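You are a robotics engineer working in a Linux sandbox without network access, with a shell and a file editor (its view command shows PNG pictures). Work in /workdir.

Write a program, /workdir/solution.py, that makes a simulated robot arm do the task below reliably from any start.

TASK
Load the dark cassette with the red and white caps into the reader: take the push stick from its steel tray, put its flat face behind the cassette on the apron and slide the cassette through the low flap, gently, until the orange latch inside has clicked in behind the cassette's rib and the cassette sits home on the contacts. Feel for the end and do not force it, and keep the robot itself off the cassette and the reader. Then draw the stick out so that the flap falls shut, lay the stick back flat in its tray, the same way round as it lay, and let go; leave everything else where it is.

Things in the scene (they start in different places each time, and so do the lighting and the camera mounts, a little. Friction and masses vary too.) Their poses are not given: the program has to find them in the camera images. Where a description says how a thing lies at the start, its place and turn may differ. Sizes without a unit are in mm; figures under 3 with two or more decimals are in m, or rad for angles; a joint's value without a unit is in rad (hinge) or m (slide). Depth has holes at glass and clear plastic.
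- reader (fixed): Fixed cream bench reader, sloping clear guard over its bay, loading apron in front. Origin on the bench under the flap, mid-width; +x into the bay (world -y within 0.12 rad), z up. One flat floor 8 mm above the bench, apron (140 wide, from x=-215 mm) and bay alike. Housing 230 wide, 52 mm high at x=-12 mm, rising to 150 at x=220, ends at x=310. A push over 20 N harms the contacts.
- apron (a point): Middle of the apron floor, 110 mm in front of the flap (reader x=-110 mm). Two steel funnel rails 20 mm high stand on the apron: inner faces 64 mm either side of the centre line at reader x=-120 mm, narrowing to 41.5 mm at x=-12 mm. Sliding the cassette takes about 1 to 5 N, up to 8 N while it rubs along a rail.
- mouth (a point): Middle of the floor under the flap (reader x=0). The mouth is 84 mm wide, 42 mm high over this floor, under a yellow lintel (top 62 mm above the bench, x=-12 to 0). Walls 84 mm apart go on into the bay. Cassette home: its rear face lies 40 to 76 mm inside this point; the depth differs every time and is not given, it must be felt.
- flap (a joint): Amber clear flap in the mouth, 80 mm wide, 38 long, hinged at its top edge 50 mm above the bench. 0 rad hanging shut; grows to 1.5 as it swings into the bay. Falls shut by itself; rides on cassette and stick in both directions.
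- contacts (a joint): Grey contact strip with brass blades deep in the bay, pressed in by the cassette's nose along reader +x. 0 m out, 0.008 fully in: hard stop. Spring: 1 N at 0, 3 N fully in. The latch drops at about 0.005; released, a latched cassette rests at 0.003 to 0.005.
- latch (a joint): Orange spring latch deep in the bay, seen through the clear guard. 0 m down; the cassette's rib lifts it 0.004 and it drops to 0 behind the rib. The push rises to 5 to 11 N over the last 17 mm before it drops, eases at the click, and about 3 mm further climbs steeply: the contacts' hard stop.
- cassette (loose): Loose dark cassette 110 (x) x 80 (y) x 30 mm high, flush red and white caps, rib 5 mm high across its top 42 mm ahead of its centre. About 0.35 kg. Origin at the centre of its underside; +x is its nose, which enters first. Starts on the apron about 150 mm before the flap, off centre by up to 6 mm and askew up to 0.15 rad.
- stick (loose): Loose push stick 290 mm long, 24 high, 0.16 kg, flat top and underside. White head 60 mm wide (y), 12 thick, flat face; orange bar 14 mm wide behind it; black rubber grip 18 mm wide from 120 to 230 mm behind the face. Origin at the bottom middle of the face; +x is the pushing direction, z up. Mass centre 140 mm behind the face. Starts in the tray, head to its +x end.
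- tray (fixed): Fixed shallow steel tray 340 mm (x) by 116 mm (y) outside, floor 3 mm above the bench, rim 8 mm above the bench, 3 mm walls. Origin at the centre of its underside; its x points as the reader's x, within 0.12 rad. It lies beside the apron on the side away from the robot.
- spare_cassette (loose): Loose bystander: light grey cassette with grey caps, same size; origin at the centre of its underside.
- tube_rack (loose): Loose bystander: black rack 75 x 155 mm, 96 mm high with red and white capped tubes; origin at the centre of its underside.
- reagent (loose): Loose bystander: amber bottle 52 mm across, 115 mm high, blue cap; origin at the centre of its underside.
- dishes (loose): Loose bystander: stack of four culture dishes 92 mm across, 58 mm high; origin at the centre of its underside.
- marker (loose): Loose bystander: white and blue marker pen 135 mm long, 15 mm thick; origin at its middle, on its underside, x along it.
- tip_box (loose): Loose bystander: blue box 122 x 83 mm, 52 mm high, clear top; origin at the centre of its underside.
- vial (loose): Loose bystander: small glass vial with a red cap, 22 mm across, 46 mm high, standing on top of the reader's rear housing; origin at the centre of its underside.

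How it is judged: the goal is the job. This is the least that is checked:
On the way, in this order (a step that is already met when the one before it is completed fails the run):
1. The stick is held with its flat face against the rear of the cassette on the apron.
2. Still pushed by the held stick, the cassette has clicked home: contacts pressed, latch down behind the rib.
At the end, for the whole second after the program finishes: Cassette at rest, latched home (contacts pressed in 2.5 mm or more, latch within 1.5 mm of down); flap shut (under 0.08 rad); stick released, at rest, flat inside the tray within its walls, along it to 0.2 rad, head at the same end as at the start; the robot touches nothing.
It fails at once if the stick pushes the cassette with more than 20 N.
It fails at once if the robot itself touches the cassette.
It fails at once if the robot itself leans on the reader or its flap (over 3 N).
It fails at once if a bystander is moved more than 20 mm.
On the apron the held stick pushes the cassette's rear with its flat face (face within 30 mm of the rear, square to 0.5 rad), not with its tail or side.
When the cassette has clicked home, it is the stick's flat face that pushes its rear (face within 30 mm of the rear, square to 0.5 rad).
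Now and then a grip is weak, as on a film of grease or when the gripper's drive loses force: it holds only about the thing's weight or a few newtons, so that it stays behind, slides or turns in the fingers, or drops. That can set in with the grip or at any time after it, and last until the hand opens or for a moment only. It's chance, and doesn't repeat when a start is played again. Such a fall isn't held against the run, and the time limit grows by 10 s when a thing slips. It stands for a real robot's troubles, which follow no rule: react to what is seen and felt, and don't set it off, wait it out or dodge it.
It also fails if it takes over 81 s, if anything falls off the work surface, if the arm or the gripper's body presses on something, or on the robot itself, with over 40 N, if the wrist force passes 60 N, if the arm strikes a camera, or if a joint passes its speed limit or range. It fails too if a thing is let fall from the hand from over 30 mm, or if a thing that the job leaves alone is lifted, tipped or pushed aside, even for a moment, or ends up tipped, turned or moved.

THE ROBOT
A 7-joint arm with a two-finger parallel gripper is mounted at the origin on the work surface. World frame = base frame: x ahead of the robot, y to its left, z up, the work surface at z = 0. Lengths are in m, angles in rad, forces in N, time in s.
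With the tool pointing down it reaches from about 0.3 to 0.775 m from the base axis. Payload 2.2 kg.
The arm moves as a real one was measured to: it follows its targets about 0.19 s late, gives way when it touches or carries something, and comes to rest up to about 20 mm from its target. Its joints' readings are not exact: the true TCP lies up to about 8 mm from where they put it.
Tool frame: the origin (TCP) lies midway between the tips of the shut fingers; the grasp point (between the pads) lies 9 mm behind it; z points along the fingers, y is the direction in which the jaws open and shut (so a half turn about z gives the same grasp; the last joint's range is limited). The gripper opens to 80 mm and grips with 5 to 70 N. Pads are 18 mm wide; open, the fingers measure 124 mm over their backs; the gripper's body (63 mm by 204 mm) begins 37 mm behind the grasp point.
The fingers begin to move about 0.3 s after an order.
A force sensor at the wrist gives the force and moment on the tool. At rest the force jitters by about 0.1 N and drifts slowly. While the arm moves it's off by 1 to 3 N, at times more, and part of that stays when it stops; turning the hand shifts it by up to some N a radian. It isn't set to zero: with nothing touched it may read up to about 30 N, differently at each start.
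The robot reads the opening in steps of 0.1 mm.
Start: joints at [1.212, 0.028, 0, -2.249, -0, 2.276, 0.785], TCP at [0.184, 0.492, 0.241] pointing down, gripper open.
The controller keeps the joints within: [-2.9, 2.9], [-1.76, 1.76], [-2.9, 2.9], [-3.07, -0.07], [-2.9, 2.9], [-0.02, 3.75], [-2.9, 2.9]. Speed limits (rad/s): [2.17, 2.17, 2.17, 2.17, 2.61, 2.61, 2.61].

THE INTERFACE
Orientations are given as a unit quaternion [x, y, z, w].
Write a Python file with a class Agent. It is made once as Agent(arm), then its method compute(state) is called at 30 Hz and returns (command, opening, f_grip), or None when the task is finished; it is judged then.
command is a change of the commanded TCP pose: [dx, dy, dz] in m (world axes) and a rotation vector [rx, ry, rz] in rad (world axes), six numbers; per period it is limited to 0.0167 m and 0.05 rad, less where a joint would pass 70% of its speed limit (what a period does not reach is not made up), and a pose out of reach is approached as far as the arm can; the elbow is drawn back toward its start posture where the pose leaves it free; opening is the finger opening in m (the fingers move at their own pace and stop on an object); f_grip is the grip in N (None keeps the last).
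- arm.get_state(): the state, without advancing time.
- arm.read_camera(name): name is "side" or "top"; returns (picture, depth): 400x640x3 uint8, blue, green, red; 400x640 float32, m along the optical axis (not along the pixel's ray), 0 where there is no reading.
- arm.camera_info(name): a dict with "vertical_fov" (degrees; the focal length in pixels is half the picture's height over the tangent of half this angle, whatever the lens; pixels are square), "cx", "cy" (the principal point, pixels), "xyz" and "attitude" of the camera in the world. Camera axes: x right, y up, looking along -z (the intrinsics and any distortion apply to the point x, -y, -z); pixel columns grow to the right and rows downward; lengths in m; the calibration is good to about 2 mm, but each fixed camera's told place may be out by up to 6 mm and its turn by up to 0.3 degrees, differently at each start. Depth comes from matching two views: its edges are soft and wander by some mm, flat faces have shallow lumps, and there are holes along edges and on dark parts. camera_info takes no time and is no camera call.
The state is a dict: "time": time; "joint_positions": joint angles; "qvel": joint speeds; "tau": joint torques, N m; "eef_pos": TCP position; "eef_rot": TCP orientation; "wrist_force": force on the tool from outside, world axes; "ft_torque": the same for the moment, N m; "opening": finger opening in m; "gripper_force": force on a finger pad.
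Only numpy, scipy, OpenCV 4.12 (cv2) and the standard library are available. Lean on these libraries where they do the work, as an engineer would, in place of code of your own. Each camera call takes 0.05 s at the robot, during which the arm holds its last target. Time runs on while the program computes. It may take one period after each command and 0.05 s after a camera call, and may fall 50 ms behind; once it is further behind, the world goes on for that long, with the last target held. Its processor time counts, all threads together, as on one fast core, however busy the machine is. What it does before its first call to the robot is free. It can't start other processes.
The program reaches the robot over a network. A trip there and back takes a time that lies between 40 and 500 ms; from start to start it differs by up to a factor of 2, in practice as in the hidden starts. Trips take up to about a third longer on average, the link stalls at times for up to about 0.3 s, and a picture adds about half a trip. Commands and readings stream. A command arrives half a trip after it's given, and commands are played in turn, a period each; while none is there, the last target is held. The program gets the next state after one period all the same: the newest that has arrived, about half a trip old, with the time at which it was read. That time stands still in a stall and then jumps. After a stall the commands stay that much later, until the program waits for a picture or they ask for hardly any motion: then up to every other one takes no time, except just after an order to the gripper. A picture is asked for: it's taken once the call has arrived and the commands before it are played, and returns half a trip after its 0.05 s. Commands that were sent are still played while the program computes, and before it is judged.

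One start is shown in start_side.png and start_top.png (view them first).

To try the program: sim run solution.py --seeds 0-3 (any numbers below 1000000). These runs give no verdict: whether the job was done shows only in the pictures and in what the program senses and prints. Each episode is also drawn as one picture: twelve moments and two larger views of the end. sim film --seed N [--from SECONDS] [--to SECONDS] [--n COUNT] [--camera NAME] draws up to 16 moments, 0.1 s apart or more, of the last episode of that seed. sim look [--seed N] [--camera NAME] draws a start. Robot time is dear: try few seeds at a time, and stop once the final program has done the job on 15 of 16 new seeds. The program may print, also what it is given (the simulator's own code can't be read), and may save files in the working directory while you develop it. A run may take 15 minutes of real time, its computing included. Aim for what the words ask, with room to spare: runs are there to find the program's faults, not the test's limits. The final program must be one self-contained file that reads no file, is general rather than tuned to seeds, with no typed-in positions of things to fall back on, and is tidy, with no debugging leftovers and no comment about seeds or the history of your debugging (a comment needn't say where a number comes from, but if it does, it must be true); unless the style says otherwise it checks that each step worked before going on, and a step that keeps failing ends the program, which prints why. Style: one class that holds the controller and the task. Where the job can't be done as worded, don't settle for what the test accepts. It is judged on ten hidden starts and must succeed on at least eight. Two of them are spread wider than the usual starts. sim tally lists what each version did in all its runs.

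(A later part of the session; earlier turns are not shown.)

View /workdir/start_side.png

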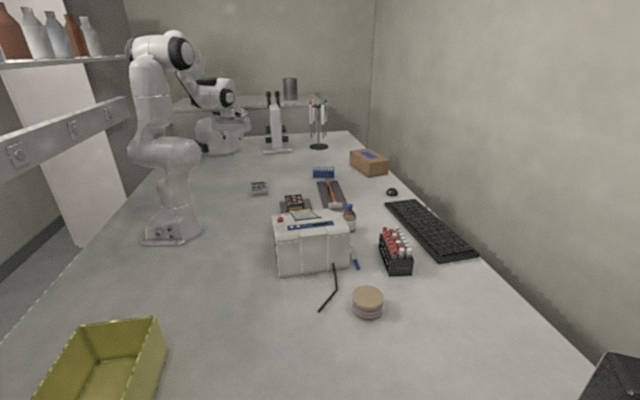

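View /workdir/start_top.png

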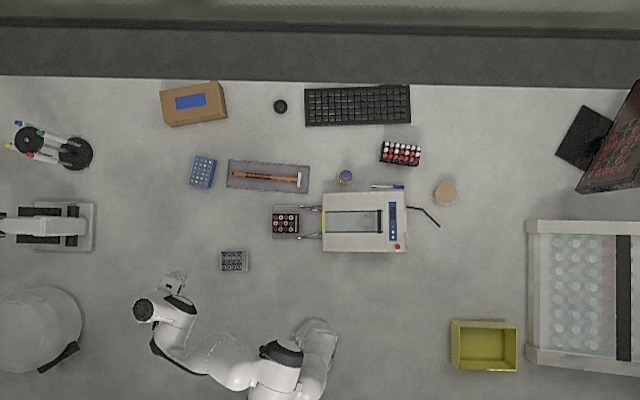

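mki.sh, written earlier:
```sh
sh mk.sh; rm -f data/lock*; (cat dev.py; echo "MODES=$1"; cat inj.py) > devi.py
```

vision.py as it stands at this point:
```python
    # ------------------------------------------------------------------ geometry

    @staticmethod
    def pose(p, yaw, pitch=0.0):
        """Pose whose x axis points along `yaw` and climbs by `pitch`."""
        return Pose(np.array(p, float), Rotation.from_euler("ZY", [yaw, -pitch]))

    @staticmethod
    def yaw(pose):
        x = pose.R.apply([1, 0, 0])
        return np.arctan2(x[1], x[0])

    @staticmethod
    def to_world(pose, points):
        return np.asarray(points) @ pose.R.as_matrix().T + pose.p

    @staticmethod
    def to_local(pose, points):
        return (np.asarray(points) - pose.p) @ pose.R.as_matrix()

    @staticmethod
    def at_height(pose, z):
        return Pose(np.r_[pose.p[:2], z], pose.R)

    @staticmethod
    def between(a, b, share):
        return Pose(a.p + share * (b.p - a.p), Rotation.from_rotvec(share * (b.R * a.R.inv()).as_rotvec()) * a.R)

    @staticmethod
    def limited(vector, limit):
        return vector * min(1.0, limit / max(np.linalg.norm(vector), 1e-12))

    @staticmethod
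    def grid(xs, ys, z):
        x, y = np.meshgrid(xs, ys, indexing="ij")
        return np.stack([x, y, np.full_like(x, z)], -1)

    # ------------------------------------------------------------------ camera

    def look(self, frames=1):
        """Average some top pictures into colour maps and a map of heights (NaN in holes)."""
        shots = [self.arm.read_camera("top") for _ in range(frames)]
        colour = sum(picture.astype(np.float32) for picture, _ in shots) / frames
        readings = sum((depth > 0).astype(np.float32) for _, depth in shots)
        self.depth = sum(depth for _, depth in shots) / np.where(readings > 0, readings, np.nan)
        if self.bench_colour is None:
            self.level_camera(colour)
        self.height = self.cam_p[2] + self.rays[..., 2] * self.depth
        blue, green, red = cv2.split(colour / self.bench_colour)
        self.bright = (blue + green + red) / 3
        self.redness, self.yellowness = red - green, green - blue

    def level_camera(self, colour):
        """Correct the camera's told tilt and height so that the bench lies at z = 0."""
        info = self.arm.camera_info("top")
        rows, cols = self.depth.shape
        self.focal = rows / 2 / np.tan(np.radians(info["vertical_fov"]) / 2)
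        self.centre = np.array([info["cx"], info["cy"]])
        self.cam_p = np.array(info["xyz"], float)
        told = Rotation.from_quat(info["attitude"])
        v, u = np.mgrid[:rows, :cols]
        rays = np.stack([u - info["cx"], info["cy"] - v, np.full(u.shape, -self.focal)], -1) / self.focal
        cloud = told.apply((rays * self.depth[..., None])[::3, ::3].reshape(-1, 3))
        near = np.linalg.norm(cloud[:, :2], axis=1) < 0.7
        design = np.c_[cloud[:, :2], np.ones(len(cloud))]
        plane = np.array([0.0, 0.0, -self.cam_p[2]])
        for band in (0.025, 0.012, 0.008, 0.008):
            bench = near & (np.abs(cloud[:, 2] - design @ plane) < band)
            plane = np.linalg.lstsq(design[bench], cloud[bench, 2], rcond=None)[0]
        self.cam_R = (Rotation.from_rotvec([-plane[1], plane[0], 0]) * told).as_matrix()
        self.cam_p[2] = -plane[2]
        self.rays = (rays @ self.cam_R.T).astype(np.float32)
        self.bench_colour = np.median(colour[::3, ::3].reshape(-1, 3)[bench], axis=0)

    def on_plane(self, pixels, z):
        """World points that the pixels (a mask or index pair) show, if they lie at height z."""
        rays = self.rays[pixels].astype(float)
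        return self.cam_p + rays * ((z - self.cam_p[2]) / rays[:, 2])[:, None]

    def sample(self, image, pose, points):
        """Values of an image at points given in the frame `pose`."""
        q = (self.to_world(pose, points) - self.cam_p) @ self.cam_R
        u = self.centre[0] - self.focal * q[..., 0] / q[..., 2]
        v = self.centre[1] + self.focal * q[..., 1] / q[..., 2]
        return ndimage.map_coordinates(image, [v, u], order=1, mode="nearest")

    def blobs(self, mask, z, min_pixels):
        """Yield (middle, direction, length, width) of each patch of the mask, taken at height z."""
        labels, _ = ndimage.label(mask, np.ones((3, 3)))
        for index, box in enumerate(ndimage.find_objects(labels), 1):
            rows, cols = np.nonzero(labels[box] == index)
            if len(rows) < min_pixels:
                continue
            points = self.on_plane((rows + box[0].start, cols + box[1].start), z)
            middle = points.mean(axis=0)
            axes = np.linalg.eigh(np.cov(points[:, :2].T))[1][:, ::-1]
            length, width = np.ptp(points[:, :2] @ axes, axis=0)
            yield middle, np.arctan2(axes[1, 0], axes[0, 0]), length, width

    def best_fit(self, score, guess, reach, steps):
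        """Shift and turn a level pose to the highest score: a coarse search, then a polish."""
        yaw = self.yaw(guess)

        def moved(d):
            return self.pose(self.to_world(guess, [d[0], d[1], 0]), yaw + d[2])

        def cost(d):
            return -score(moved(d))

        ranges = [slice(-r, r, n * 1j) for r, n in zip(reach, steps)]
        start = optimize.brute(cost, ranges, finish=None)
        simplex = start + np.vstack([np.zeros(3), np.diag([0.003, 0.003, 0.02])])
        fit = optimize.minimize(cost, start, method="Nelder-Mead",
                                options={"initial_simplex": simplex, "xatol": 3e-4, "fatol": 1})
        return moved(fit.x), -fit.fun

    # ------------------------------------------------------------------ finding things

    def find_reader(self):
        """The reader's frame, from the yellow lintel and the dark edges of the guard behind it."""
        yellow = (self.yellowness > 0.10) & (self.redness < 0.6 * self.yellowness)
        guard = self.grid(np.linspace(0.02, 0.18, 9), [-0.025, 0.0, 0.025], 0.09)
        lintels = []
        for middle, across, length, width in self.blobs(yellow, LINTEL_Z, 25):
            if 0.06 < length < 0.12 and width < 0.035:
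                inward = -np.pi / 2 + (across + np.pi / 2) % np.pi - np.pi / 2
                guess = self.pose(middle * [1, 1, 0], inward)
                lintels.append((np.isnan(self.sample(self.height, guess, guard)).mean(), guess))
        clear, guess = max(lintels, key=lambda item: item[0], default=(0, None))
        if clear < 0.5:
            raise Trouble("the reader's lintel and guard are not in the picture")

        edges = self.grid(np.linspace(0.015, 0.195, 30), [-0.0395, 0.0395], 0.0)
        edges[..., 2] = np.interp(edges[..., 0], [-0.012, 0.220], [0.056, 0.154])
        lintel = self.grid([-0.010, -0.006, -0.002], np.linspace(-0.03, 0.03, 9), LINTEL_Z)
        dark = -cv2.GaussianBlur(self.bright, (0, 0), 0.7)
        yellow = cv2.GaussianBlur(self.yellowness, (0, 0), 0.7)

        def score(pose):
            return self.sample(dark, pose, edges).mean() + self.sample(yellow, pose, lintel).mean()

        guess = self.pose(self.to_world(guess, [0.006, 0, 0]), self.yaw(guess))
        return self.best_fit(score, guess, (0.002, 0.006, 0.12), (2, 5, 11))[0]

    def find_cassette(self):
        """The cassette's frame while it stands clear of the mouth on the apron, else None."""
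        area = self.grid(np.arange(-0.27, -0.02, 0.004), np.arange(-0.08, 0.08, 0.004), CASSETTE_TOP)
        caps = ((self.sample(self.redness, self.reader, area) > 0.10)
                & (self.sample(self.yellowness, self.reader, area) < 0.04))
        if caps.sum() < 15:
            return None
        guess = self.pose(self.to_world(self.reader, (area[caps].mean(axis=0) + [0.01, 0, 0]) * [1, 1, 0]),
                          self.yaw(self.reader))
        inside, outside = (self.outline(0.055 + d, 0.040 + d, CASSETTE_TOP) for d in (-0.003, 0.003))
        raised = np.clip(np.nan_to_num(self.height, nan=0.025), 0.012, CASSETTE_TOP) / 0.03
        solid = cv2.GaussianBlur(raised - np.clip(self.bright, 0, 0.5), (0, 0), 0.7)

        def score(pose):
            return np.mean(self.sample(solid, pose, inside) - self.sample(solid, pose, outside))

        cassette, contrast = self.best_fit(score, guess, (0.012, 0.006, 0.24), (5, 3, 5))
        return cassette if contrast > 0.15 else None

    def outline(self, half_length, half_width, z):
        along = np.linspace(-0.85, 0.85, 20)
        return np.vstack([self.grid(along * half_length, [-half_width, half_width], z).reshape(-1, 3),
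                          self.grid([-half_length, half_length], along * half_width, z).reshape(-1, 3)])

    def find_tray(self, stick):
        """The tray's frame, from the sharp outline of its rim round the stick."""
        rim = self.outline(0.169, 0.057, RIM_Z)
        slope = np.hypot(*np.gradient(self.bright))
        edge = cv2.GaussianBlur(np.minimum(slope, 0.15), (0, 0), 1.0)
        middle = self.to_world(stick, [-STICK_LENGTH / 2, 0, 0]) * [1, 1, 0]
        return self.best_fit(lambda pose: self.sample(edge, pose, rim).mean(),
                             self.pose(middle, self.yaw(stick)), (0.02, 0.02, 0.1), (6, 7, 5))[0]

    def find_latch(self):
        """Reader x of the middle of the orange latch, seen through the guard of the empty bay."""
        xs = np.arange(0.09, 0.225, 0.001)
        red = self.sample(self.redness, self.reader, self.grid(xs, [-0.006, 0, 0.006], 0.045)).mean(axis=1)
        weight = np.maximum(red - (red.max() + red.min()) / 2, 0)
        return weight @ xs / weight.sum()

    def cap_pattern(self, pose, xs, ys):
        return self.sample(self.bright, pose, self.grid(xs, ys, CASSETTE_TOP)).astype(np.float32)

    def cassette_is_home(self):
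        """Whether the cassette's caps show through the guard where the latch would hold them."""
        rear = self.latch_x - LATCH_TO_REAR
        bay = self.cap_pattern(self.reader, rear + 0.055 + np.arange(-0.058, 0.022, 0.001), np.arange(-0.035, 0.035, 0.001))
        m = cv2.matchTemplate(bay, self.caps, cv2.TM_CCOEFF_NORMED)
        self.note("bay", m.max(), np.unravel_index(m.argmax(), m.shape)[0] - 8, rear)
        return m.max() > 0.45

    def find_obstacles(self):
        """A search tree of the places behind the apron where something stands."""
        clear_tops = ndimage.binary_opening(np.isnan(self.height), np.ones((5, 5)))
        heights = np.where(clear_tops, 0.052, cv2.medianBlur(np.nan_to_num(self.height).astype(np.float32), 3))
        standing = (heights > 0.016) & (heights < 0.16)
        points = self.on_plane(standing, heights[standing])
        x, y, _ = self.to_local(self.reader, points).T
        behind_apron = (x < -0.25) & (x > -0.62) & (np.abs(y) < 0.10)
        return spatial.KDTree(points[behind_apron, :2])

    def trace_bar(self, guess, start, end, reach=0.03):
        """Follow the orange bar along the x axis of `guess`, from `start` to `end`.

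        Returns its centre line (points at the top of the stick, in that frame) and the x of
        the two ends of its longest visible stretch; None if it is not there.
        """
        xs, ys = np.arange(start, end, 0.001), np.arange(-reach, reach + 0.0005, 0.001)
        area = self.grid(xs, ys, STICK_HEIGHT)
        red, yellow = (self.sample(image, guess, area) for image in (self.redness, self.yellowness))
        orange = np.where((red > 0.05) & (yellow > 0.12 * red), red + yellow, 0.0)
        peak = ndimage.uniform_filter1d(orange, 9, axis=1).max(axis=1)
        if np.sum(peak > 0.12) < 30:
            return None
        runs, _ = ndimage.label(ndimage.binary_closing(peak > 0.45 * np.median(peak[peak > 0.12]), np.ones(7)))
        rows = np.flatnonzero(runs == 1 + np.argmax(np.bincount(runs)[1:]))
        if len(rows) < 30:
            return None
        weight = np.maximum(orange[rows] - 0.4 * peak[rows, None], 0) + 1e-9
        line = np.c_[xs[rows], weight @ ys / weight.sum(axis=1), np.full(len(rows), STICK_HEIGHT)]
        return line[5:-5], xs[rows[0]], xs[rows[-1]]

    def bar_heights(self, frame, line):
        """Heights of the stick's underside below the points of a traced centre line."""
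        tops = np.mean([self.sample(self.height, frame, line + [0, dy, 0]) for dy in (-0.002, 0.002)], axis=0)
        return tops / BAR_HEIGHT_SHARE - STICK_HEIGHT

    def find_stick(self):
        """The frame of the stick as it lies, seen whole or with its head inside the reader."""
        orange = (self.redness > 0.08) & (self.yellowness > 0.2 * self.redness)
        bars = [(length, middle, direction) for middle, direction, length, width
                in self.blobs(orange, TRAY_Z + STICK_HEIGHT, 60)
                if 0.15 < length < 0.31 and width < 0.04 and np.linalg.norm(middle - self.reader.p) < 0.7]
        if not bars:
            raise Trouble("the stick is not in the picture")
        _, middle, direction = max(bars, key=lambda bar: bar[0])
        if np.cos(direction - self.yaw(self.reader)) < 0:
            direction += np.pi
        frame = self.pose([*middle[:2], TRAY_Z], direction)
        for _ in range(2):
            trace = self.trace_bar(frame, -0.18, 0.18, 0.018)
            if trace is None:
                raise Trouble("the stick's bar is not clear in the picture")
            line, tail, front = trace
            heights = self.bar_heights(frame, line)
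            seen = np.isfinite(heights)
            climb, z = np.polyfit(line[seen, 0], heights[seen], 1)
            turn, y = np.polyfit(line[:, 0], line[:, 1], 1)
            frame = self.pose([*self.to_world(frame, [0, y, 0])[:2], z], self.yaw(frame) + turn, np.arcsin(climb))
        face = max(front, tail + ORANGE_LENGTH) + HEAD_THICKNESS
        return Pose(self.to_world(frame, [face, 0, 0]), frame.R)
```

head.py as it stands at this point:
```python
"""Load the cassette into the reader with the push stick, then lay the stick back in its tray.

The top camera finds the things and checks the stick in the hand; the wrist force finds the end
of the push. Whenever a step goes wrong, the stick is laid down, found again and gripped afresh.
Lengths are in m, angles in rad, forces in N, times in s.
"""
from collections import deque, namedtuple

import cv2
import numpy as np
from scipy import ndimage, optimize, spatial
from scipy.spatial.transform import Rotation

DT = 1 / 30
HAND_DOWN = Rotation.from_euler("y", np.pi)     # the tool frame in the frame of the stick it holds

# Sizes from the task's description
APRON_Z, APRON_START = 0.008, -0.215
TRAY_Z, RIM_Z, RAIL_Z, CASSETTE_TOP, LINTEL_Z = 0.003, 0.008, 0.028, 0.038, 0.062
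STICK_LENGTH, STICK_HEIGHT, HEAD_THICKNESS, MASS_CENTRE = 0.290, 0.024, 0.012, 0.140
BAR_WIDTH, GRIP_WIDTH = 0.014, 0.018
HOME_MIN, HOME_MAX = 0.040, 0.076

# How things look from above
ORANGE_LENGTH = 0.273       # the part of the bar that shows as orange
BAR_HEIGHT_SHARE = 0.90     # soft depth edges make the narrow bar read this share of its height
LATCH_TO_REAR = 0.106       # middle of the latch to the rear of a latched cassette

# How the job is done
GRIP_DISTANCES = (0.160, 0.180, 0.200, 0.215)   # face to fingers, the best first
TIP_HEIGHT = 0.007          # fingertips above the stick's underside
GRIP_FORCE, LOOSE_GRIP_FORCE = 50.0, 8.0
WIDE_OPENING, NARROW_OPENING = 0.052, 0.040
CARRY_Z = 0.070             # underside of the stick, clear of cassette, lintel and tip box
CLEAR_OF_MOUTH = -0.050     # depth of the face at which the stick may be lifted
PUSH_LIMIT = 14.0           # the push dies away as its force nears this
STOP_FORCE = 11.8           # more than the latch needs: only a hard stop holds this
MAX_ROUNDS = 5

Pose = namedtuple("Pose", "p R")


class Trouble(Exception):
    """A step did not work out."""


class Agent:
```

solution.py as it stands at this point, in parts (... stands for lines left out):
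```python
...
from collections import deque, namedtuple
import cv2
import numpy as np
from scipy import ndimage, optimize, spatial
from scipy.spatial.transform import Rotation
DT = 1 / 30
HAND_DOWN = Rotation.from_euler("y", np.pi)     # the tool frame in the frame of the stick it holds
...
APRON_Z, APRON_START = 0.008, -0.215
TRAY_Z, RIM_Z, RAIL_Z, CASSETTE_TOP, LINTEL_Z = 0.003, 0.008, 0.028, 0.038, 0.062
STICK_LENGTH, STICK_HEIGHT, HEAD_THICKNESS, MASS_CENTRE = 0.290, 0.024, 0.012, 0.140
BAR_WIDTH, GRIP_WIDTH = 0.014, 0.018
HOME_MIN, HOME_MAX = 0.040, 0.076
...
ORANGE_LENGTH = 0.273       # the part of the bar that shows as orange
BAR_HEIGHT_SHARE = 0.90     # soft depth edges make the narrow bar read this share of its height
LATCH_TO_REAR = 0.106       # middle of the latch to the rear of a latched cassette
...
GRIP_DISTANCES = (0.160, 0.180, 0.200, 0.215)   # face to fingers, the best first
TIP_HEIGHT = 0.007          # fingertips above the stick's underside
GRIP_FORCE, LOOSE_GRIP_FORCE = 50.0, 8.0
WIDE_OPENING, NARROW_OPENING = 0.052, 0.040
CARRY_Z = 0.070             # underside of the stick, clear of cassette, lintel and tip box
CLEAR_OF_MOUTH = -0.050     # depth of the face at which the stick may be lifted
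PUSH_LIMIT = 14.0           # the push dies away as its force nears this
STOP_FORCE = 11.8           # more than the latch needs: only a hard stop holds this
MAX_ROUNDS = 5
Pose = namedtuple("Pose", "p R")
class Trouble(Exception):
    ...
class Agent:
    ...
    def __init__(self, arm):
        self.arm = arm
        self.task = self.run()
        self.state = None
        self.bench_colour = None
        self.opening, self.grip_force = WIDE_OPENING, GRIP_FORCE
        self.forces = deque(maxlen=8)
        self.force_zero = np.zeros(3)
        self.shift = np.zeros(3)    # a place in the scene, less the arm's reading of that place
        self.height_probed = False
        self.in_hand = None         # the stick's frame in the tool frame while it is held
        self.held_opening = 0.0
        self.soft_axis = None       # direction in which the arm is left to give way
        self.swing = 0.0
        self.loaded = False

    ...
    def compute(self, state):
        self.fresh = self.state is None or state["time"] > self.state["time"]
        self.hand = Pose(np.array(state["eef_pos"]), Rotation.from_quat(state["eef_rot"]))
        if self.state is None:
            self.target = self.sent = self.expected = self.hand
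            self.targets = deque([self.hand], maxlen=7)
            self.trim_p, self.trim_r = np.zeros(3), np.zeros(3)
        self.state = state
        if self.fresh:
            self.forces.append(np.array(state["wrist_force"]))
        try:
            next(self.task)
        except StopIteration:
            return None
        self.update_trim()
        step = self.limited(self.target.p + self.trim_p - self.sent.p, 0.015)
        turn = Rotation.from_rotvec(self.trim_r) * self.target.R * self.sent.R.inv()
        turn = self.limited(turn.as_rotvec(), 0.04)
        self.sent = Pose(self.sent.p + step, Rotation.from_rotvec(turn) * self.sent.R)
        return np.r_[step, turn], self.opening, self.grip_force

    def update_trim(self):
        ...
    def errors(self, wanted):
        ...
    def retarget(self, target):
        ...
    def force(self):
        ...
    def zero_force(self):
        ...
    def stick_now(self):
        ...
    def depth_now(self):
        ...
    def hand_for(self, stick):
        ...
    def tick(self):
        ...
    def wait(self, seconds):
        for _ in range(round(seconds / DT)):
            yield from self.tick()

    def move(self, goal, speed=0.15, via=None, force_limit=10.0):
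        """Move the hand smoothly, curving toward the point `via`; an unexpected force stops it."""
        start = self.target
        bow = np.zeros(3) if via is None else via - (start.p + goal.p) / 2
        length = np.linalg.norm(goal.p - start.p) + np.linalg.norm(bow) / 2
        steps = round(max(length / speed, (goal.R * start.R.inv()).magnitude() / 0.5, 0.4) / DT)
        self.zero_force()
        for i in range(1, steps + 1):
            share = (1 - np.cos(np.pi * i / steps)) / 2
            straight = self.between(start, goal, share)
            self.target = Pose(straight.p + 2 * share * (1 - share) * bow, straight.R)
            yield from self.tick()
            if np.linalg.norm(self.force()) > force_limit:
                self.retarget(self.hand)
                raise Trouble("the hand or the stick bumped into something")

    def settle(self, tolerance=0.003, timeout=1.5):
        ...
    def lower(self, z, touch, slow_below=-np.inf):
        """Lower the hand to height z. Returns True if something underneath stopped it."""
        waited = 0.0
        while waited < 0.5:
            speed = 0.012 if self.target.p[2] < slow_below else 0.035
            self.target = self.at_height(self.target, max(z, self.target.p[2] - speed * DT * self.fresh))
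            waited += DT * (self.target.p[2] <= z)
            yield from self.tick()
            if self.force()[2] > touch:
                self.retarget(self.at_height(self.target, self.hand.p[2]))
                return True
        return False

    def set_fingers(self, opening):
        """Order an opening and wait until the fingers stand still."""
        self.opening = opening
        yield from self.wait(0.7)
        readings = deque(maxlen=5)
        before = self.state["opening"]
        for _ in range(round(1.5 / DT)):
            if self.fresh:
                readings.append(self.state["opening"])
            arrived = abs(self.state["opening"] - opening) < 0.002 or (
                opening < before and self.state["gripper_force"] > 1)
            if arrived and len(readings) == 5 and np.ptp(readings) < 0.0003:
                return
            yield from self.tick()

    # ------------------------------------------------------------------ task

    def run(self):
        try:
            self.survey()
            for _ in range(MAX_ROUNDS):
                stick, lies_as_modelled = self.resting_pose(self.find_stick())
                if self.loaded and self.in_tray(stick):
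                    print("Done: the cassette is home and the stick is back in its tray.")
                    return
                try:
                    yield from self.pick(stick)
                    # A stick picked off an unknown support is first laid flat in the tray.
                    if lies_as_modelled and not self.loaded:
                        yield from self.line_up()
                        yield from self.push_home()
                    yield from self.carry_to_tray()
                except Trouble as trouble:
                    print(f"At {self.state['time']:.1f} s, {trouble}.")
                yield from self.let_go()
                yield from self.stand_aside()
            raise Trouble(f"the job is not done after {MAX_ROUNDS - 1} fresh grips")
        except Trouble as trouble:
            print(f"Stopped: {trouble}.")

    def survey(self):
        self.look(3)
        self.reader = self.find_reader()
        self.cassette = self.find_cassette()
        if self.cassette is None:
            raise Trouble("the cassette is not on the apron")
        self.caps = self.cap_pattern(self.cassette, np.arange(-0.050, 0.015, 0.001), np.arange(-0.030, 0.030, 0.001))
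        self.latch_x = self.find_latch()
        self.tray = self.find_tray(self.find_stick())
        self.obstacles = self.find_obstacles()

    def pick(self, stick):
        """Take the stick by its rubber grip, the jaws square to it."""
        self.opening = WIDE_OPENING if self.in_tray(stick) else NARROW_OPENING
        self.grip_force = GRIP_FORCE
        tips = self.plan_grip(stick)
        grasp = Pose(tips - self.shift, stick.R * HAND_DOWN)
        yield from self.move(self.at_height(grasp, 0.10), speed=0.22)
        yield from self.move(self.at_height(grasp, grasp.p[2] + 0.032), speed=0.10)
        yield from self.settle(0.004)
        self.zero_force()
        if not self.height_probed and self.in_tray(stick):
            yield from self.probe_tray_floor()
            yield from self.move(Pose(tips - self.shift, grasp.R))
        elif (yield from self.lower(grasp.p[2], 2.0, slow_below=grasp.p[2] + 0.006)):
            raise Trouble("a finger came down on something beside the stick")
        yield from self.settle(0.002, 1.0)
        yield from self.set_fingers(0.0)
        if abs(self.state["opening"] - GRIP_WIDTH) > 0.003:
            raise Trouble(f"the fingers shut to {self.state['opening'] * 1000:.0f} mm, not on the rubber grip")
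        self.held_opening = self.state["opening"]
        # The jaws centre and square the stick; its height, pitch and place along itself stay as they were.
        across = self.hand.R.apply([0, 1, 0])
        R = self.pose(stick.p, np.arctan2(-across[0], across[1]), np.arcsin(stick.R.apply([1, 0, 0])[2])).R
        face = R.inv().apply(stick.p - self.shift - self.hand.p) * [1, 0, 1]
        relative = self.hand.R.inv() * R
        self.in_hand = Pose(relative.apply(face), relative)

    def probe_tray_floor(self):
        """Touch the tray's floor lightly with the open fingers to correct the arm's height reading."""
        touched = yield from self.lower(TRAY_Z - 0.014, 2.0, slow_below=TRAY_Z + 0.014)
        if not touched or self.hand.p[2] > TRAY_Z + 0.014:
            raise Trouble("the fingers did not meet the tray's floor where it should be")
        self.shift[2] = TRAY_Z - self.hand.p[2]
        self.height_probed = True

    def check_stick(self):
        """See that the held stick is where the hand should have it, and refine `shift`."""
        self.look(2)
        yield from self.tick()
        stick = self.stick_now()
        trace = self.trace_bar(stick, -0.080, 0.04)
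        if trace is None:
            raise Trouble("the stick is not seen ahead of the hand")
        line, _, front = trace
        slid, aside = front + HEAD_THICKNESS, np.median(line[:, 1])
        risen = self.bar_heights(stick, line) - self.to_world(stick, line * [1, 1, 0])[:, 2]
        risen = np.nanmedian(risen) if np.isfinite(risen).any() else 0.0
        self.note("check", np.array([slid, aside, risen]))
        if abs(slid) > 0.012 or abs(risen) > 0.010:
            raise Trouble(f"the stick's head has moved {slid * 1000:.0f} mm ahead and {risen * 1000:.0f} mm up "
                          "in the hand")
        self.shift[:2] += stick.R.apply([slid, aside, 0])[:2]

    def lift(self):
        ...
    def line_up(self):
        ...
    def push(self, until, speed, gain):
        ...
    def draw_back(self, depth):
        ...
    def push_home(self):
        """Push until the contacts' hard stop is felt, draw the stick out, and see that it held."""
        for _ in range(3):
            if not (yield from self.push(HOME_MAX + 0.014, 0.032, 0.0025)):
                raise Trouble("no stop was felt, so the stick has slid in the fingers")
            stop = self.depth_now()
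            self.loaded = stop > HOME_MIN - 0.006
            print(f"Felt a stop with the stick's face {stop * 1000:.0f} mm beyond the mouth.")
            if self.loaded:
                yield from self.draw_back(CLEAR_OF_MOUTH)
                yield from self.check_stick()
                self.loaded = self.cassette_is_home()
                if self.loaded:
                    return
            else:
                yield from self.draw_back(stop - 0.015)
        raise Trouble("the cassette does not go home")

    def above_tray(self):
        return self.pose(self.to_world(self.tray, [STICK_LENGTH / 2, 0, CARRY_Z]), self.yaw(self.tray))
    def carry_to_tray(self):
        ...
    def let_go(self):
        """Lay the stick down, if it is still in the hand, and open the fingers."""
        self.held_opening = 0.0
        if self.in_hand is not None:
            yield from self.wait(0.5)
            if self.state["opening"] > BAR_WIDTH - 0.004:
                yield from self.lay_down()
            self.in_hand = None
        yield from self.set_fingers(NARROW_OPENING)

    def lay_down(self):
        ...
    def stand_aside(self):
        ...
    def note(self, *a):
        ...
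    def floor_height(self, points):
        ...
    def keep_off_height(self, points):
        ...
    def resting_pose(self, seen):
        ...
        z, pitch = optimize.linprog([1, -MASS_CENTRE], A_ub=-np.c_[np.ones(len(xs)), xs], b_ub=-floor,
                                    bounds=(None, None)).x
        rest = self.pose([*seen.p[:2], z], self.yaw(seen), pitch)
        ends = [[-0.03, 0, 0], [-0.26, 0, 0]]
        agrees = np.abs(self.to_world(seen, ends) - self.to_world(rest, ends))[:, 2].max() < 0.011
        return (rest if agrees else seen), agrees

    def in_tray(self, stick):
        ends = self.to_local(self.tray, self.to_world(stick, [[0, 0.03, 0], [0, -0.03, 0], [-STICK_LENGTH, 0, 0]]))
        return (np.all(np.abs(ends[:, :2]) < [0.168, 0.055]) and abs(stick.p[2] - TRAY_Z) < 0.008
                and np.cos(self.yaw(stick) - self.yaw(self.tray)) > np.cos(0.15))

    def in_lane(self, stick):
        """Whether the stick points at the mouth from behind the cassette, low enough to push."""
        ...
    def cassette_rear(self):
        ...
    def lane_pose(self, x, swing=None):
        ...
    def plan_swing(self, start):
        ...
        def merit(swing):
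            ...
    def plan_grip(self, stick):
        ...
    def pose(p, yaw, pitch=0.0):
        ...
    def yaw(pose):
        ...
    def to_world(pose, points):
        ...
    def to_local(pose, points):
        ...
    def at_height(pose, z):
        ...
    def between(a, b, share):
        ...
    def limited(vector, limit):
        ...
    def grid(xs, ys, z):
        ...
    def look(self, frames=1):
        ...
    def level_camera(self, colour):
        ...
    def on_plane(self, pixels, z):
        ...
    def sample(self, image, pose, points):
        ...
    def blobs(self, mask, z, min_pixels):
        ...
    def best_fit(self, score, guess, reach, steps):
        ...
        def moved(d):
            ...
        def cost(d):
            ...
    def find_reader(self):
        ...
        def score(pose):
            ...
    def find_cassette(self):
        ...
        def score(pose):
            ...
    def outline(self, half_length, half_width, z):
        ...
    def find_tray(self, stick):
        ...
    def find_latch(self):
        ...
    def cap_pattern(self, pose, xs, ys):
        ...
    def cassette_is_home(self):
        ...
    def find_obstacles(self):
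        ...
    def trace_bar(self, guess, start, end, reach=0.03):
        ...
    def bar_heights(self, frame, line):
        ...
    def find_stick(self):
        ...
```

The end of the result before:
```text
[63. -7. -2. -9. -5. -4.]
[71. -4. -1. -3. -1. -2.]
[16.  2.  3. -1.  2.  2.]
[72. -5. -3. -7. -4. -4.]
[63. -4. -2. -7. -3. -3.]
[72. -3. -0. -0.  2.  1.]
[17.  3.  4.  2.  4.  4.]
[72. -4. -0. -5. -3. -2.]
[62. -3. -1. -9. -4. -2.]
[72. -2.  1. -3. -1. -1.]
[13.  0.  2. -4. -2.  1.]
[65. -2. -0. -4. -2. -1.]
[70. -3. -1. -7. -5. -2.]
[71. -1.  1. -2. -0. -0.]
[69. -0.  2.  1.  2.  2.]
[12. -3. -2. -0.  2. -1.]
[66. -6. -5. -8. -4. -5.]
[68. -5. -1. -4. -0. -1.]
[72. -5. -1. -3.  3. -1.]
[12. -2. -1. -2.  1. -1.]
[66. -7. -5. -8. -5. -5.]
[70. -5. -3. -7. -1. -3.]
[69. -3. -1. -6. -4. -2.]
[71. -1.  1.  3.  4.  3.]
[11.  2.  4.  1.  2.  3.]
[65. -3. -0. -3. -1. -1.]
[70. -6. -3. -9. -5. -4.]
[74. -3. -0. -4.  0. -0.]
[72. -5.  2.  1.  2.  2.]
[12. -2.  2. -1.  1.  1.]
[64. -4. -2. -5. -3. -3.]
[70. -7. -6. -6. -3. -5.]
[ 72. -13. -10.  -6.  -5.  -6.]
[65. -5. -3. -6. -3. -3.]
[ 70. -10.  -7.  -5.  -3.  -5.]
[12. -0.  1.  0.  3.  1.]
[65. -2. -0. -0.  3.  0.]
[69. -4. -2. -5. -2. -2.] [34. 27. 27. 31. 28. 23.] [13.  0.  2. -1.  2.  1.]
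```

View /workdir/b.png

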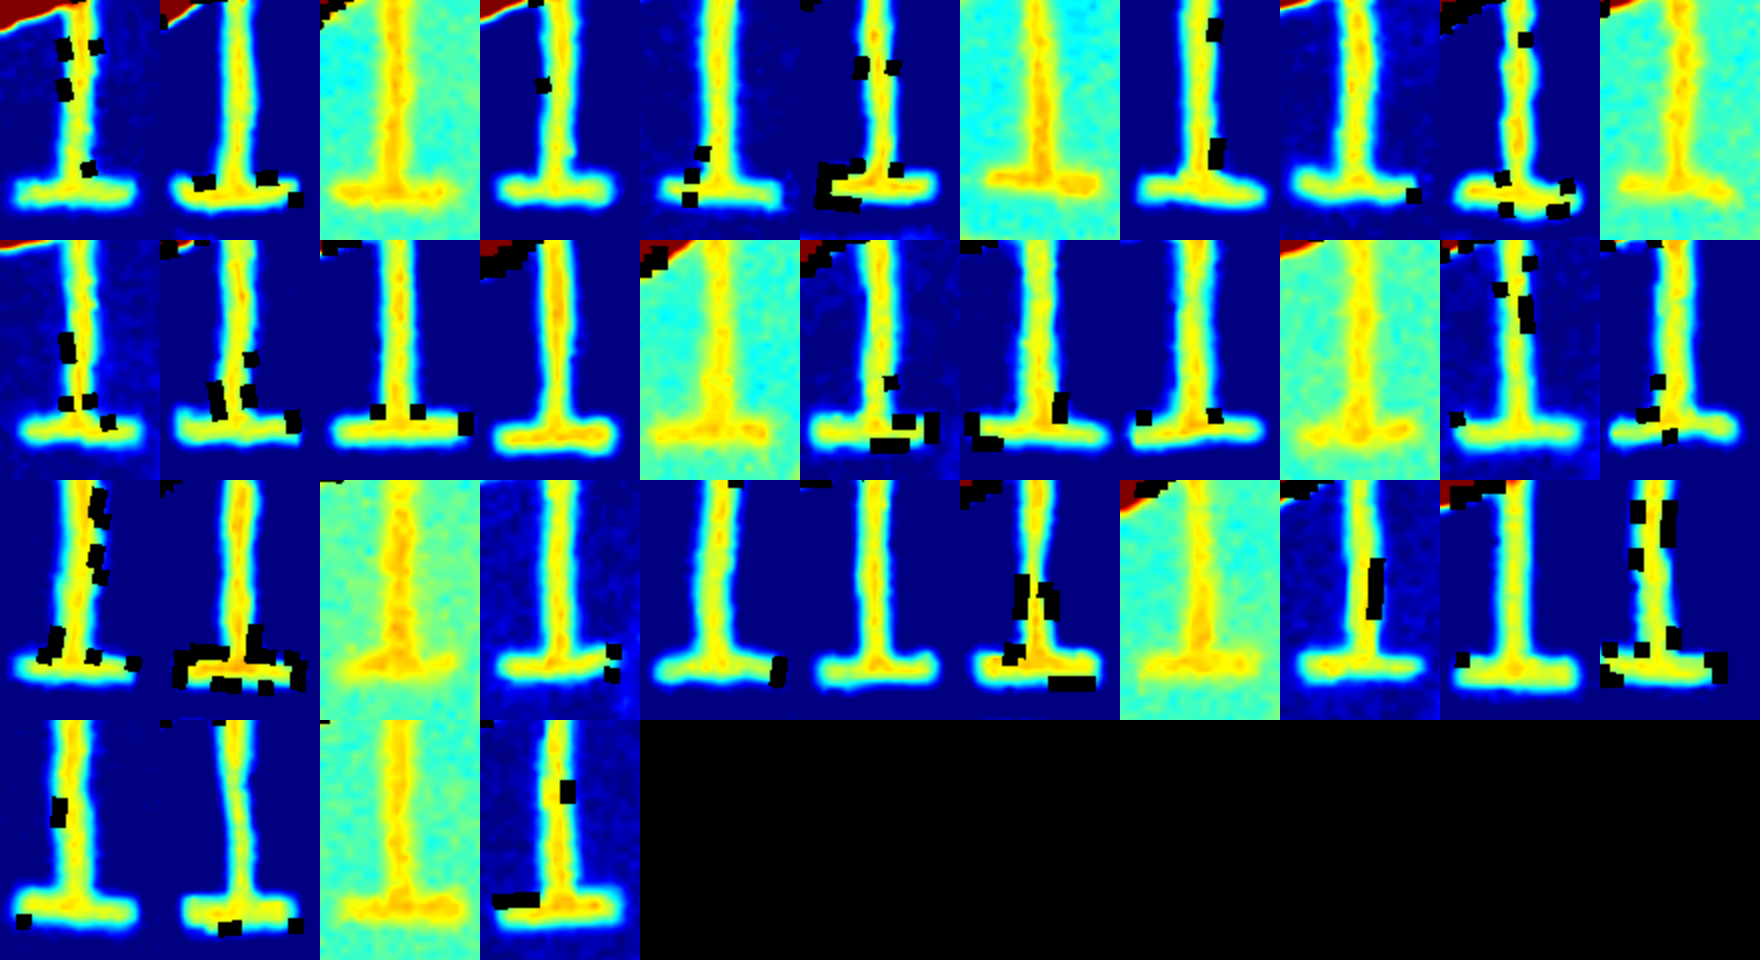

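```bash
cd /workdir; python3 - <<'E'
def rep(s,a,b):
    assert s.count(a)==1,a
    return s.replace(a,b)
s=open('vision.py').read()
a=s.index("    def bar_heights"); b=s.index("    def find_stick")
s=s[:a]+'''    def crest(self, frame, points, across):
        """Height of a narrow part of the stick above `frame`: its depth wanders, so search `across`."""
        nearby = points + np.linspace(-1, 1, 11)[:, None, None] * across
        tops = np.fmax.reduce(self.sample(self.height, frame, nearby))
        return tops - self.to_world(frame, points)[:, 2]

'''+s[b:]
s=rep(s,'''            heights = self.bar_heights(frame, line)
            seen = np.isfinite(heights)
            climb, z = np.polyfit(line[seen, 0], heights[seen], 1)
            turn, y = np.polyfit(line[:, 0], line[:, 1], 1)
            frame = self.pose([*self.to_world(frame, [0, y, 0])[:2], z], self.yaw(frame) + turn, np.arcsin(climb))
        face = max(front, tail + ORANGE_LENGTH) + HEAD_THICKNESS
''','''            heights = self.crest(frame, line, [0, 0.005, 0])
            seen = np.isfinite(heights)
            if seen.sum() < 30:
                raise Trouble("the stick has no depth in the picture")
            climb, z = np.polyfit(line[seen, 0], heights[seen], 1)
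            turn, y = np.polyfit(line[:, 0], line[:, 1], 1)
            frame = self.pose(self.to_world(frame, [0, y, z]), self.yaw(frame) + turn, self.pitch(frame) + climb)
        whole = abs(front - tail - ORANGE_LENGTH) < 0.008
        face = (front if whole else tail + ORANGE_LENGTH) + HEAD_THICKNESS
''')
s=rep(s,"line[5:-5]","line[10:-10]").replace("if len(rows) < 30:","if len(rows) < 35:")
s=rep(s,'''    @staticmethod
    def to_world''','''    @staticmethod
    def pitch(pose):
        return np.arcsin(pose.R.apply([1, 0, 0])[2])

    @staticmethod
    def to_world''')
a=s.index("        rear = self.latch_x"); b=s.index("    def find_obstacles")
s=s[:a]+'''        middle = self.latch_x - LATCH_TO_CASSETTE
        bay = self.cap_pattern(self.reader, (middle - 0.057, middle + 0.025), 0.035)
        m = cv2.matchTemplate(bay, self.caps, cv2.TM_CCOEFF_NORMED)
        self.note("bay", m.max(), np.unravel_index(m.argmax(), m.shape)[0] - 7, middle - .055)
        return m.max() > 0.45

'''+s[b:]
s=rep(s,'''    def cap_pattern(self, pose, xs, ys):
        return self.sample(self.bright, pose, self.grid(xs, ys, CASSETTE_TOP)).astype(np.float32)
''','''    def cap_pattern(self, pose, x_range, half_width):
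        """A patch of the picture at the height of the caps, straightened to the frame `pose`."""
        area = self.grid(np.arange(*x_range, 0.001), np.arange(-half_width, half_width, 0.001), CASSETTE_TOP)
        return self.sample(self.bright, pose, area).astype(np.float32)
''')
s=rep(s,'''    def outline(self, half_length, half_width, z):
''','''    def outline(self, half_length, half_width, z):
        """Points along the four sides of a rectangle."""
''')
open('vision.py','w').write(s)

h=open('head.py').read()
h=rep(h,"BAR_HEIGHT_SHARE = 0.90     # soft depth edges make the narrow bar read this share of its height\n","")
h=rep(h,"LATCH_TO_REAR = 0.106       # middle of the latch to the rear of a latched cassette","LATCH_TO_CASSETTE = 0.048   # middle of the latch to the middle of a latched cassette")
h=rep(h,"50.0, 8.0","60.0, 12.0"); h=rep(h,"0.052, 0.040","0.058, 0.040")
open('head.py','w').write(h)

c=open('ctl.py').read()
c=rep(c,"self.cap_pattern(self.cassette, np.arange(-0.050, 0.015, 0.001), np.arange(-0.030, 0.030, 0.001))","self.cap_pattern(self.cassette, (-0.050, 0.015), 0.030)")
c=rep(c,'''        before = self.state["opening"]
''','')
c=rep(c,'''abs(self.state["opening"] - opening) < 0.002 or (
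                opening < before and self.state["gripper_force"] > 1)''','''self.state["gripper_force"] > 1 if opening == 0 else self.state["opening"] > opening - 0.002''')
c=rep(c,'''        if self.fresh:
            self.forces.append(np.array(state["wrist_force"]))
''','''        if self.fresh:
            self.forces.append(np.array(state["wrist_force"]))
        if state["gripper_force"] > GRIP_FORCE / 2:
            self.last_firm = state["time"]
''')
c=rep(c,"        self.held_opening = 0.0\n        self.soft","        self.held_opening = 0.0\n        self.last_firm = 0.0        # when the pads last pressed as they should\n        self.soft")
a=c.index("    def run(self)"); b=c.index("    def survey")
c=c[:a]+'''    def run(self):
        try:
            self.survey()
            for grips in itertools.count():
                stick, lies_as_modelled = self.resting_pose(self.find_stick())
                if self.loaded and self.in_tray(stick, margin=0.003):
                    print("Done: the cassette is home and the stick is back in its tray.")
                    return
                if grips == MAX_GRIPS:
                    raise Trouble(f"the job is still not done after {grips} grips, for the reasons above")
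                if grips:
                    print("Gripping the stick again to", "put it away." if self.loaded else "load the cassette.")
                try:
                    yield from self.pick(stick)
                    # A stick picked off an unknown support is first laid flat in the tray.
                    if lies_as_modelled and not self.loaded:
                        yield from self.line_up()
                        yield from self.push_home()
                    yield from self.carry_to_tray()
                except Trouble as trouble:
                    print(f"At {self.state['time']:.1f} s, {trouble}.")
                yield from self.let_go()
                yield from self.stand_aside()
        except Trouble as trouble:
            print(f"Stopped: {trouble}.")

'''+c[b:]
c=rep(c,'''        yield from self.settle(0.002, 1.0)
        yield from self.set_fingers(0.0)
''','''        yield from self.settle(0.002, 0.7)
        yield from self.set_fingers(0.0)
        if self.state["gripper_force"] < GRIP_FORCE / 2:
            yield from self.set_fingers(NARROW_OPENING)
            yield from self.set_fingers(0.0)
''')
c=rep(c,'''        self.held_opening = self.state["opening"]
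''','''        self.held_opening = self.state["opening"]
        self.height_probed = True
''')
c=rep(c,'''self.hand.p[2]
        self.height_probed = True
''','''self.hand.p[2]
''')
c=rep(c,"self.hand.p[2] > TRAY_Z + 0.014","self.hand.p[2] > TRAY_Z + 0.017")
c=rep(c,"np.arcsin(stick.R.apply([1, 0, 0])[2])","self.pitch(stick)")
c=rep(c,'''    def check_stick(self):
        """See that the held stick is where the hand should have it, and refine `shift`."""
''','''    def check_grip_force(self):
        if self.state["time"] - self.last_firm > 0.5:
            raise Trouble("the grip has gone weak")

    def check_stick(self):
        """See that the held stick is where the hand should have it, and refine `shift`."""
        self.check_grip_force()
''')
c=rep(c,'''        risen = self.bar_heights(stick, line) - self.to_world(stick, line * [1, 1, 0])[:, 2]
        risen = np.nanmedian(risen) if np.isfinite(risen).any() else 0.0
''','''        head = self.grid([slid - HEAD_THICKNESS / 2], aside + np.linspace(-0.022, 0.022, 40), STICK_HEIGHT)[0]
        tops = np.r_[self.crest(stick, line[-40:], [0, 0.008, 0]), self.crest(stick, head, [0.008, 0, 0])]
        risen = np.nanpercentile(tops, 80) if np.isfinite(tops).any() else 0.0
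''')
c=rep(c,"abs(risen) > 0.010","abs(risen) > 0.011")
c=rep(c,'''                yield from self.tick()
                if len(recent)''','''                yield from self.tick()
                self.check_grip_force()
                if len(recent)''')
c=rep(c,'''            if self.loaded:
                yield from self.draw_back(CLEAR_OF_MOUTH)
                yield from self.check_stick()
                self.loaded = self.cassette_is_home()
                if self.loaded:
                    return
            else:
                yield from self.draw_back(stop - 0.015)
''','''            yield from self.draw_back(min(stop - 0.015, CLEAR_OF_MOUTH))
            yield from self.check_stick()
            self.loaded = self.loaded and self.cassette_is_home()
            if self.loaded:
                return
''')
c=rep(c,"yield from self.set_fingers(NARROW_OPENING)\n\n","yield from self.set_fingers(max(self.opening, NARROW_OPENING))\n\n")
c=rep(c,'''    def in_tray(self, stick):
''','''    def in_tray(self, stick, margin=0.0):
        """Whether the stick lies along the tray, head to its +x end, at least `margin` from the walls."""
''')
c=rep(c,"np.abs(ends[:, :2]) < [0.168, 0.055])","np.abs(ends[:, :2]) + margin < [0.167, 0.055])")
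open('ctl.py','w').write(c)
E
sed -i 's/MAX_ROUNDS = 5/MAX_GRIPS = 5/; s/^from collections/import itertools\nfrom collections/' head.py
sh mki.sh "[('y<.16 and ph==\"line_up/move\"',0,5,25),('.02<y<.1 and \"carry\" in ph',.021,5,15),('x>.0 and \"draw\" in ph',.0183,5,999),('x>-.19 and \"push\" in ph',.0183,5,999)]"
sed -i 's/        print(.INJECT.,s._m)/&\n    def check_grip_force(s): pass/' devi.py; sim run devi.py --seeds 10-13
```

```text
seed 10: ran (50.14 s, 0.09 s of it while the program computed)
  peaks (forces smoothed over 0.04 s; joint_speed as a share of its limit): {'wrist_N': 13.04, 'joint_speed': 0.41}
  printed:
    INJECT ('y<.16 and ph=="line_up/move"', 0, 5, 25)
    11.6 check [ 0.     -0.0034 -0.0035]
    inject at 12.9 line_up/move -0.20181704175648552 0.1557100150810086 0.07189220186031639
    15.5 check [ 0.002   0.0007 -0.0002]
    Felt a stop with the stick's face 62 mm beyond the mouth.
    36.7 check [-0.001  -0.0003  0.0016]
    36.7 bay 0.83555496 -2 0.05892640567099867
    38.4 check [-0.001   0.0009 -0.0001]
    41.3 check [ 0.     -0.0037 -0.0026]
    48.2 bay 0.8734258 -1 0.05892640567099867
    Done: the cassette is home and the stick is back in its tray.
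    65569263.pkl shift [-0.0057 -0.0004 -0.0063] swing 0.0 stick in tray [0.1454 0.0013 0.0006] -0.007
seed 11: ran (46.01 s, 0.09 s of it while the program computed)
  peaks (forces smoothed over 0.04 s; joint_speed as a share of its limit): {'wrist_N': 13.27, 'joint_speed': 0.41}
  printed:
    INJECT ('.02<y<.1 and "carry" in ph', 0.021, 5, 15)
    12.0 check [-0.001  -0.0073 -0.0023]
    16.8 check [ 0.003   0.0002 -0.0026]
    Felt a stop with the stick's face 51 mm beyond the mouth.
    36.4 check [-0.001   0.0002  0.0018]
    36.4 bay 0.77954 -2 0.046470474903567156
    38.2 check [ 0.      0.001  -0.0005]
    inject at 38.9 carry_to_tray/move -0.0572374143951689 0.023293623512204813 0.07323652575785652
    At 40.0 s, the stick slipped in the fingers.
    44.0 bay 0.7941661 -2 0.046470474903567156
    Done: the cassette is home and the stick is back in its tray.
    65647031.pkl shift [-0.0061 -0.0009 -0.0058] swing 0.0 stick in tray [ 0.1446 -0.0025  0.002 ] 0.093
seed 12: stopped at 41.28 s: the program stopped with an error, or used up its computing time (41.28 s, 0.08 s of it while the program computed)
  peaks (forces smoothed over 0.04 s; joint_speed as a share of its limit): {'wrist_N': 13.0, 'joint_speed': 0.31}
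  printed:
    Traceback (most recent call last):
      File "/workdir/devi.py", line 824, in compute
        k=s.find_stick(); print(s._fn[-12:],'shift',s.shift,'swing',getattr(s,'swing',None),'stick in tray',s.to_local(s.tray,k.p),'%.3f'%(s.yaw(k)-s.yaw(s.tray)))
      File "/workdir/devi.py", line 778, in find_stick
        raise Trouble("the stick is not in the picture")
    program.Trouble: the stick is not in the picture
    INJECT ('x>.0 and "draw" in ph', 0.0183, 5, 999)
    11.2 check [-0.002  -0.0061 -0.0009]
    14.8 check [ 0.002  -0.0004 -0.0005]
    Felt a stop with the stick's face 57 mm beyond the mouth.
    inject at 31.6 push_home/draw_back 0.05658269056507104 0.0004208176451184994 0.015704029000647976
    35.4 check [ 0.048  -0.0042  0.0251]
    At 35.4 s, the stick's head has moved 48 mm ahead and 25 mm up in the hand.
    40.5 bay 0.8332982 -4 0.0566075355369026
    Stopped: the stick is not in the picture.
seed 13: ran (67.58 s, 0.1 s of it while the program computed)
  peaks (forces smoothed over 0.04 s; joint_speed as a share of its limit): {'wrist_N': 20.44, 'joint_speed': 0.44}
  printed:
    INJECT ('x>-.19 and "push" in ph', 0.0183, 5, 999)
    11.1 check [-0.001  -0.0049 -0.0013]
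    15.5 check [ 0.001  -0.0005  0.0008]
    inject at 20.4 push_home/push -0.18897610358380953 0.004331112882510603 0.014742417020703745
    At 27.4 s, the stick is caught.
    Gripping the stick again to load the cassette.
    Felt a stop with the stick's face 53 mm beyond the mouth.
    54.8 check [-0.005  -0.0004 -0.0072]
    54.8 bay 0.9039414 -4 0.046966059037981546
    56.6 check [-0.002   0.0014 -0.0098]
    59.1 check [ 0.     -0.0025 -0.0079]
    65.4 bay 0.92481625 -4 0.046966059037981546
    Done: the cassette is home and the stick is back in its tray.
    65907511.pkl shift [-0.0065  0.0075 -0.0097] swing 0.0 stick in tray [0.147  0.0016 0.0045] -0.010
seed 10 drawn, picture: /workdir/pics/film_26_10.png
seed 11 drawn, picture: /workdir/pics/film_26_11.png
seed 12 drawn, picture: /workdir/pics/film_26_12.png
seed 13 drawn, picture: /workdir/pics/film_26_13.png
4 run
```

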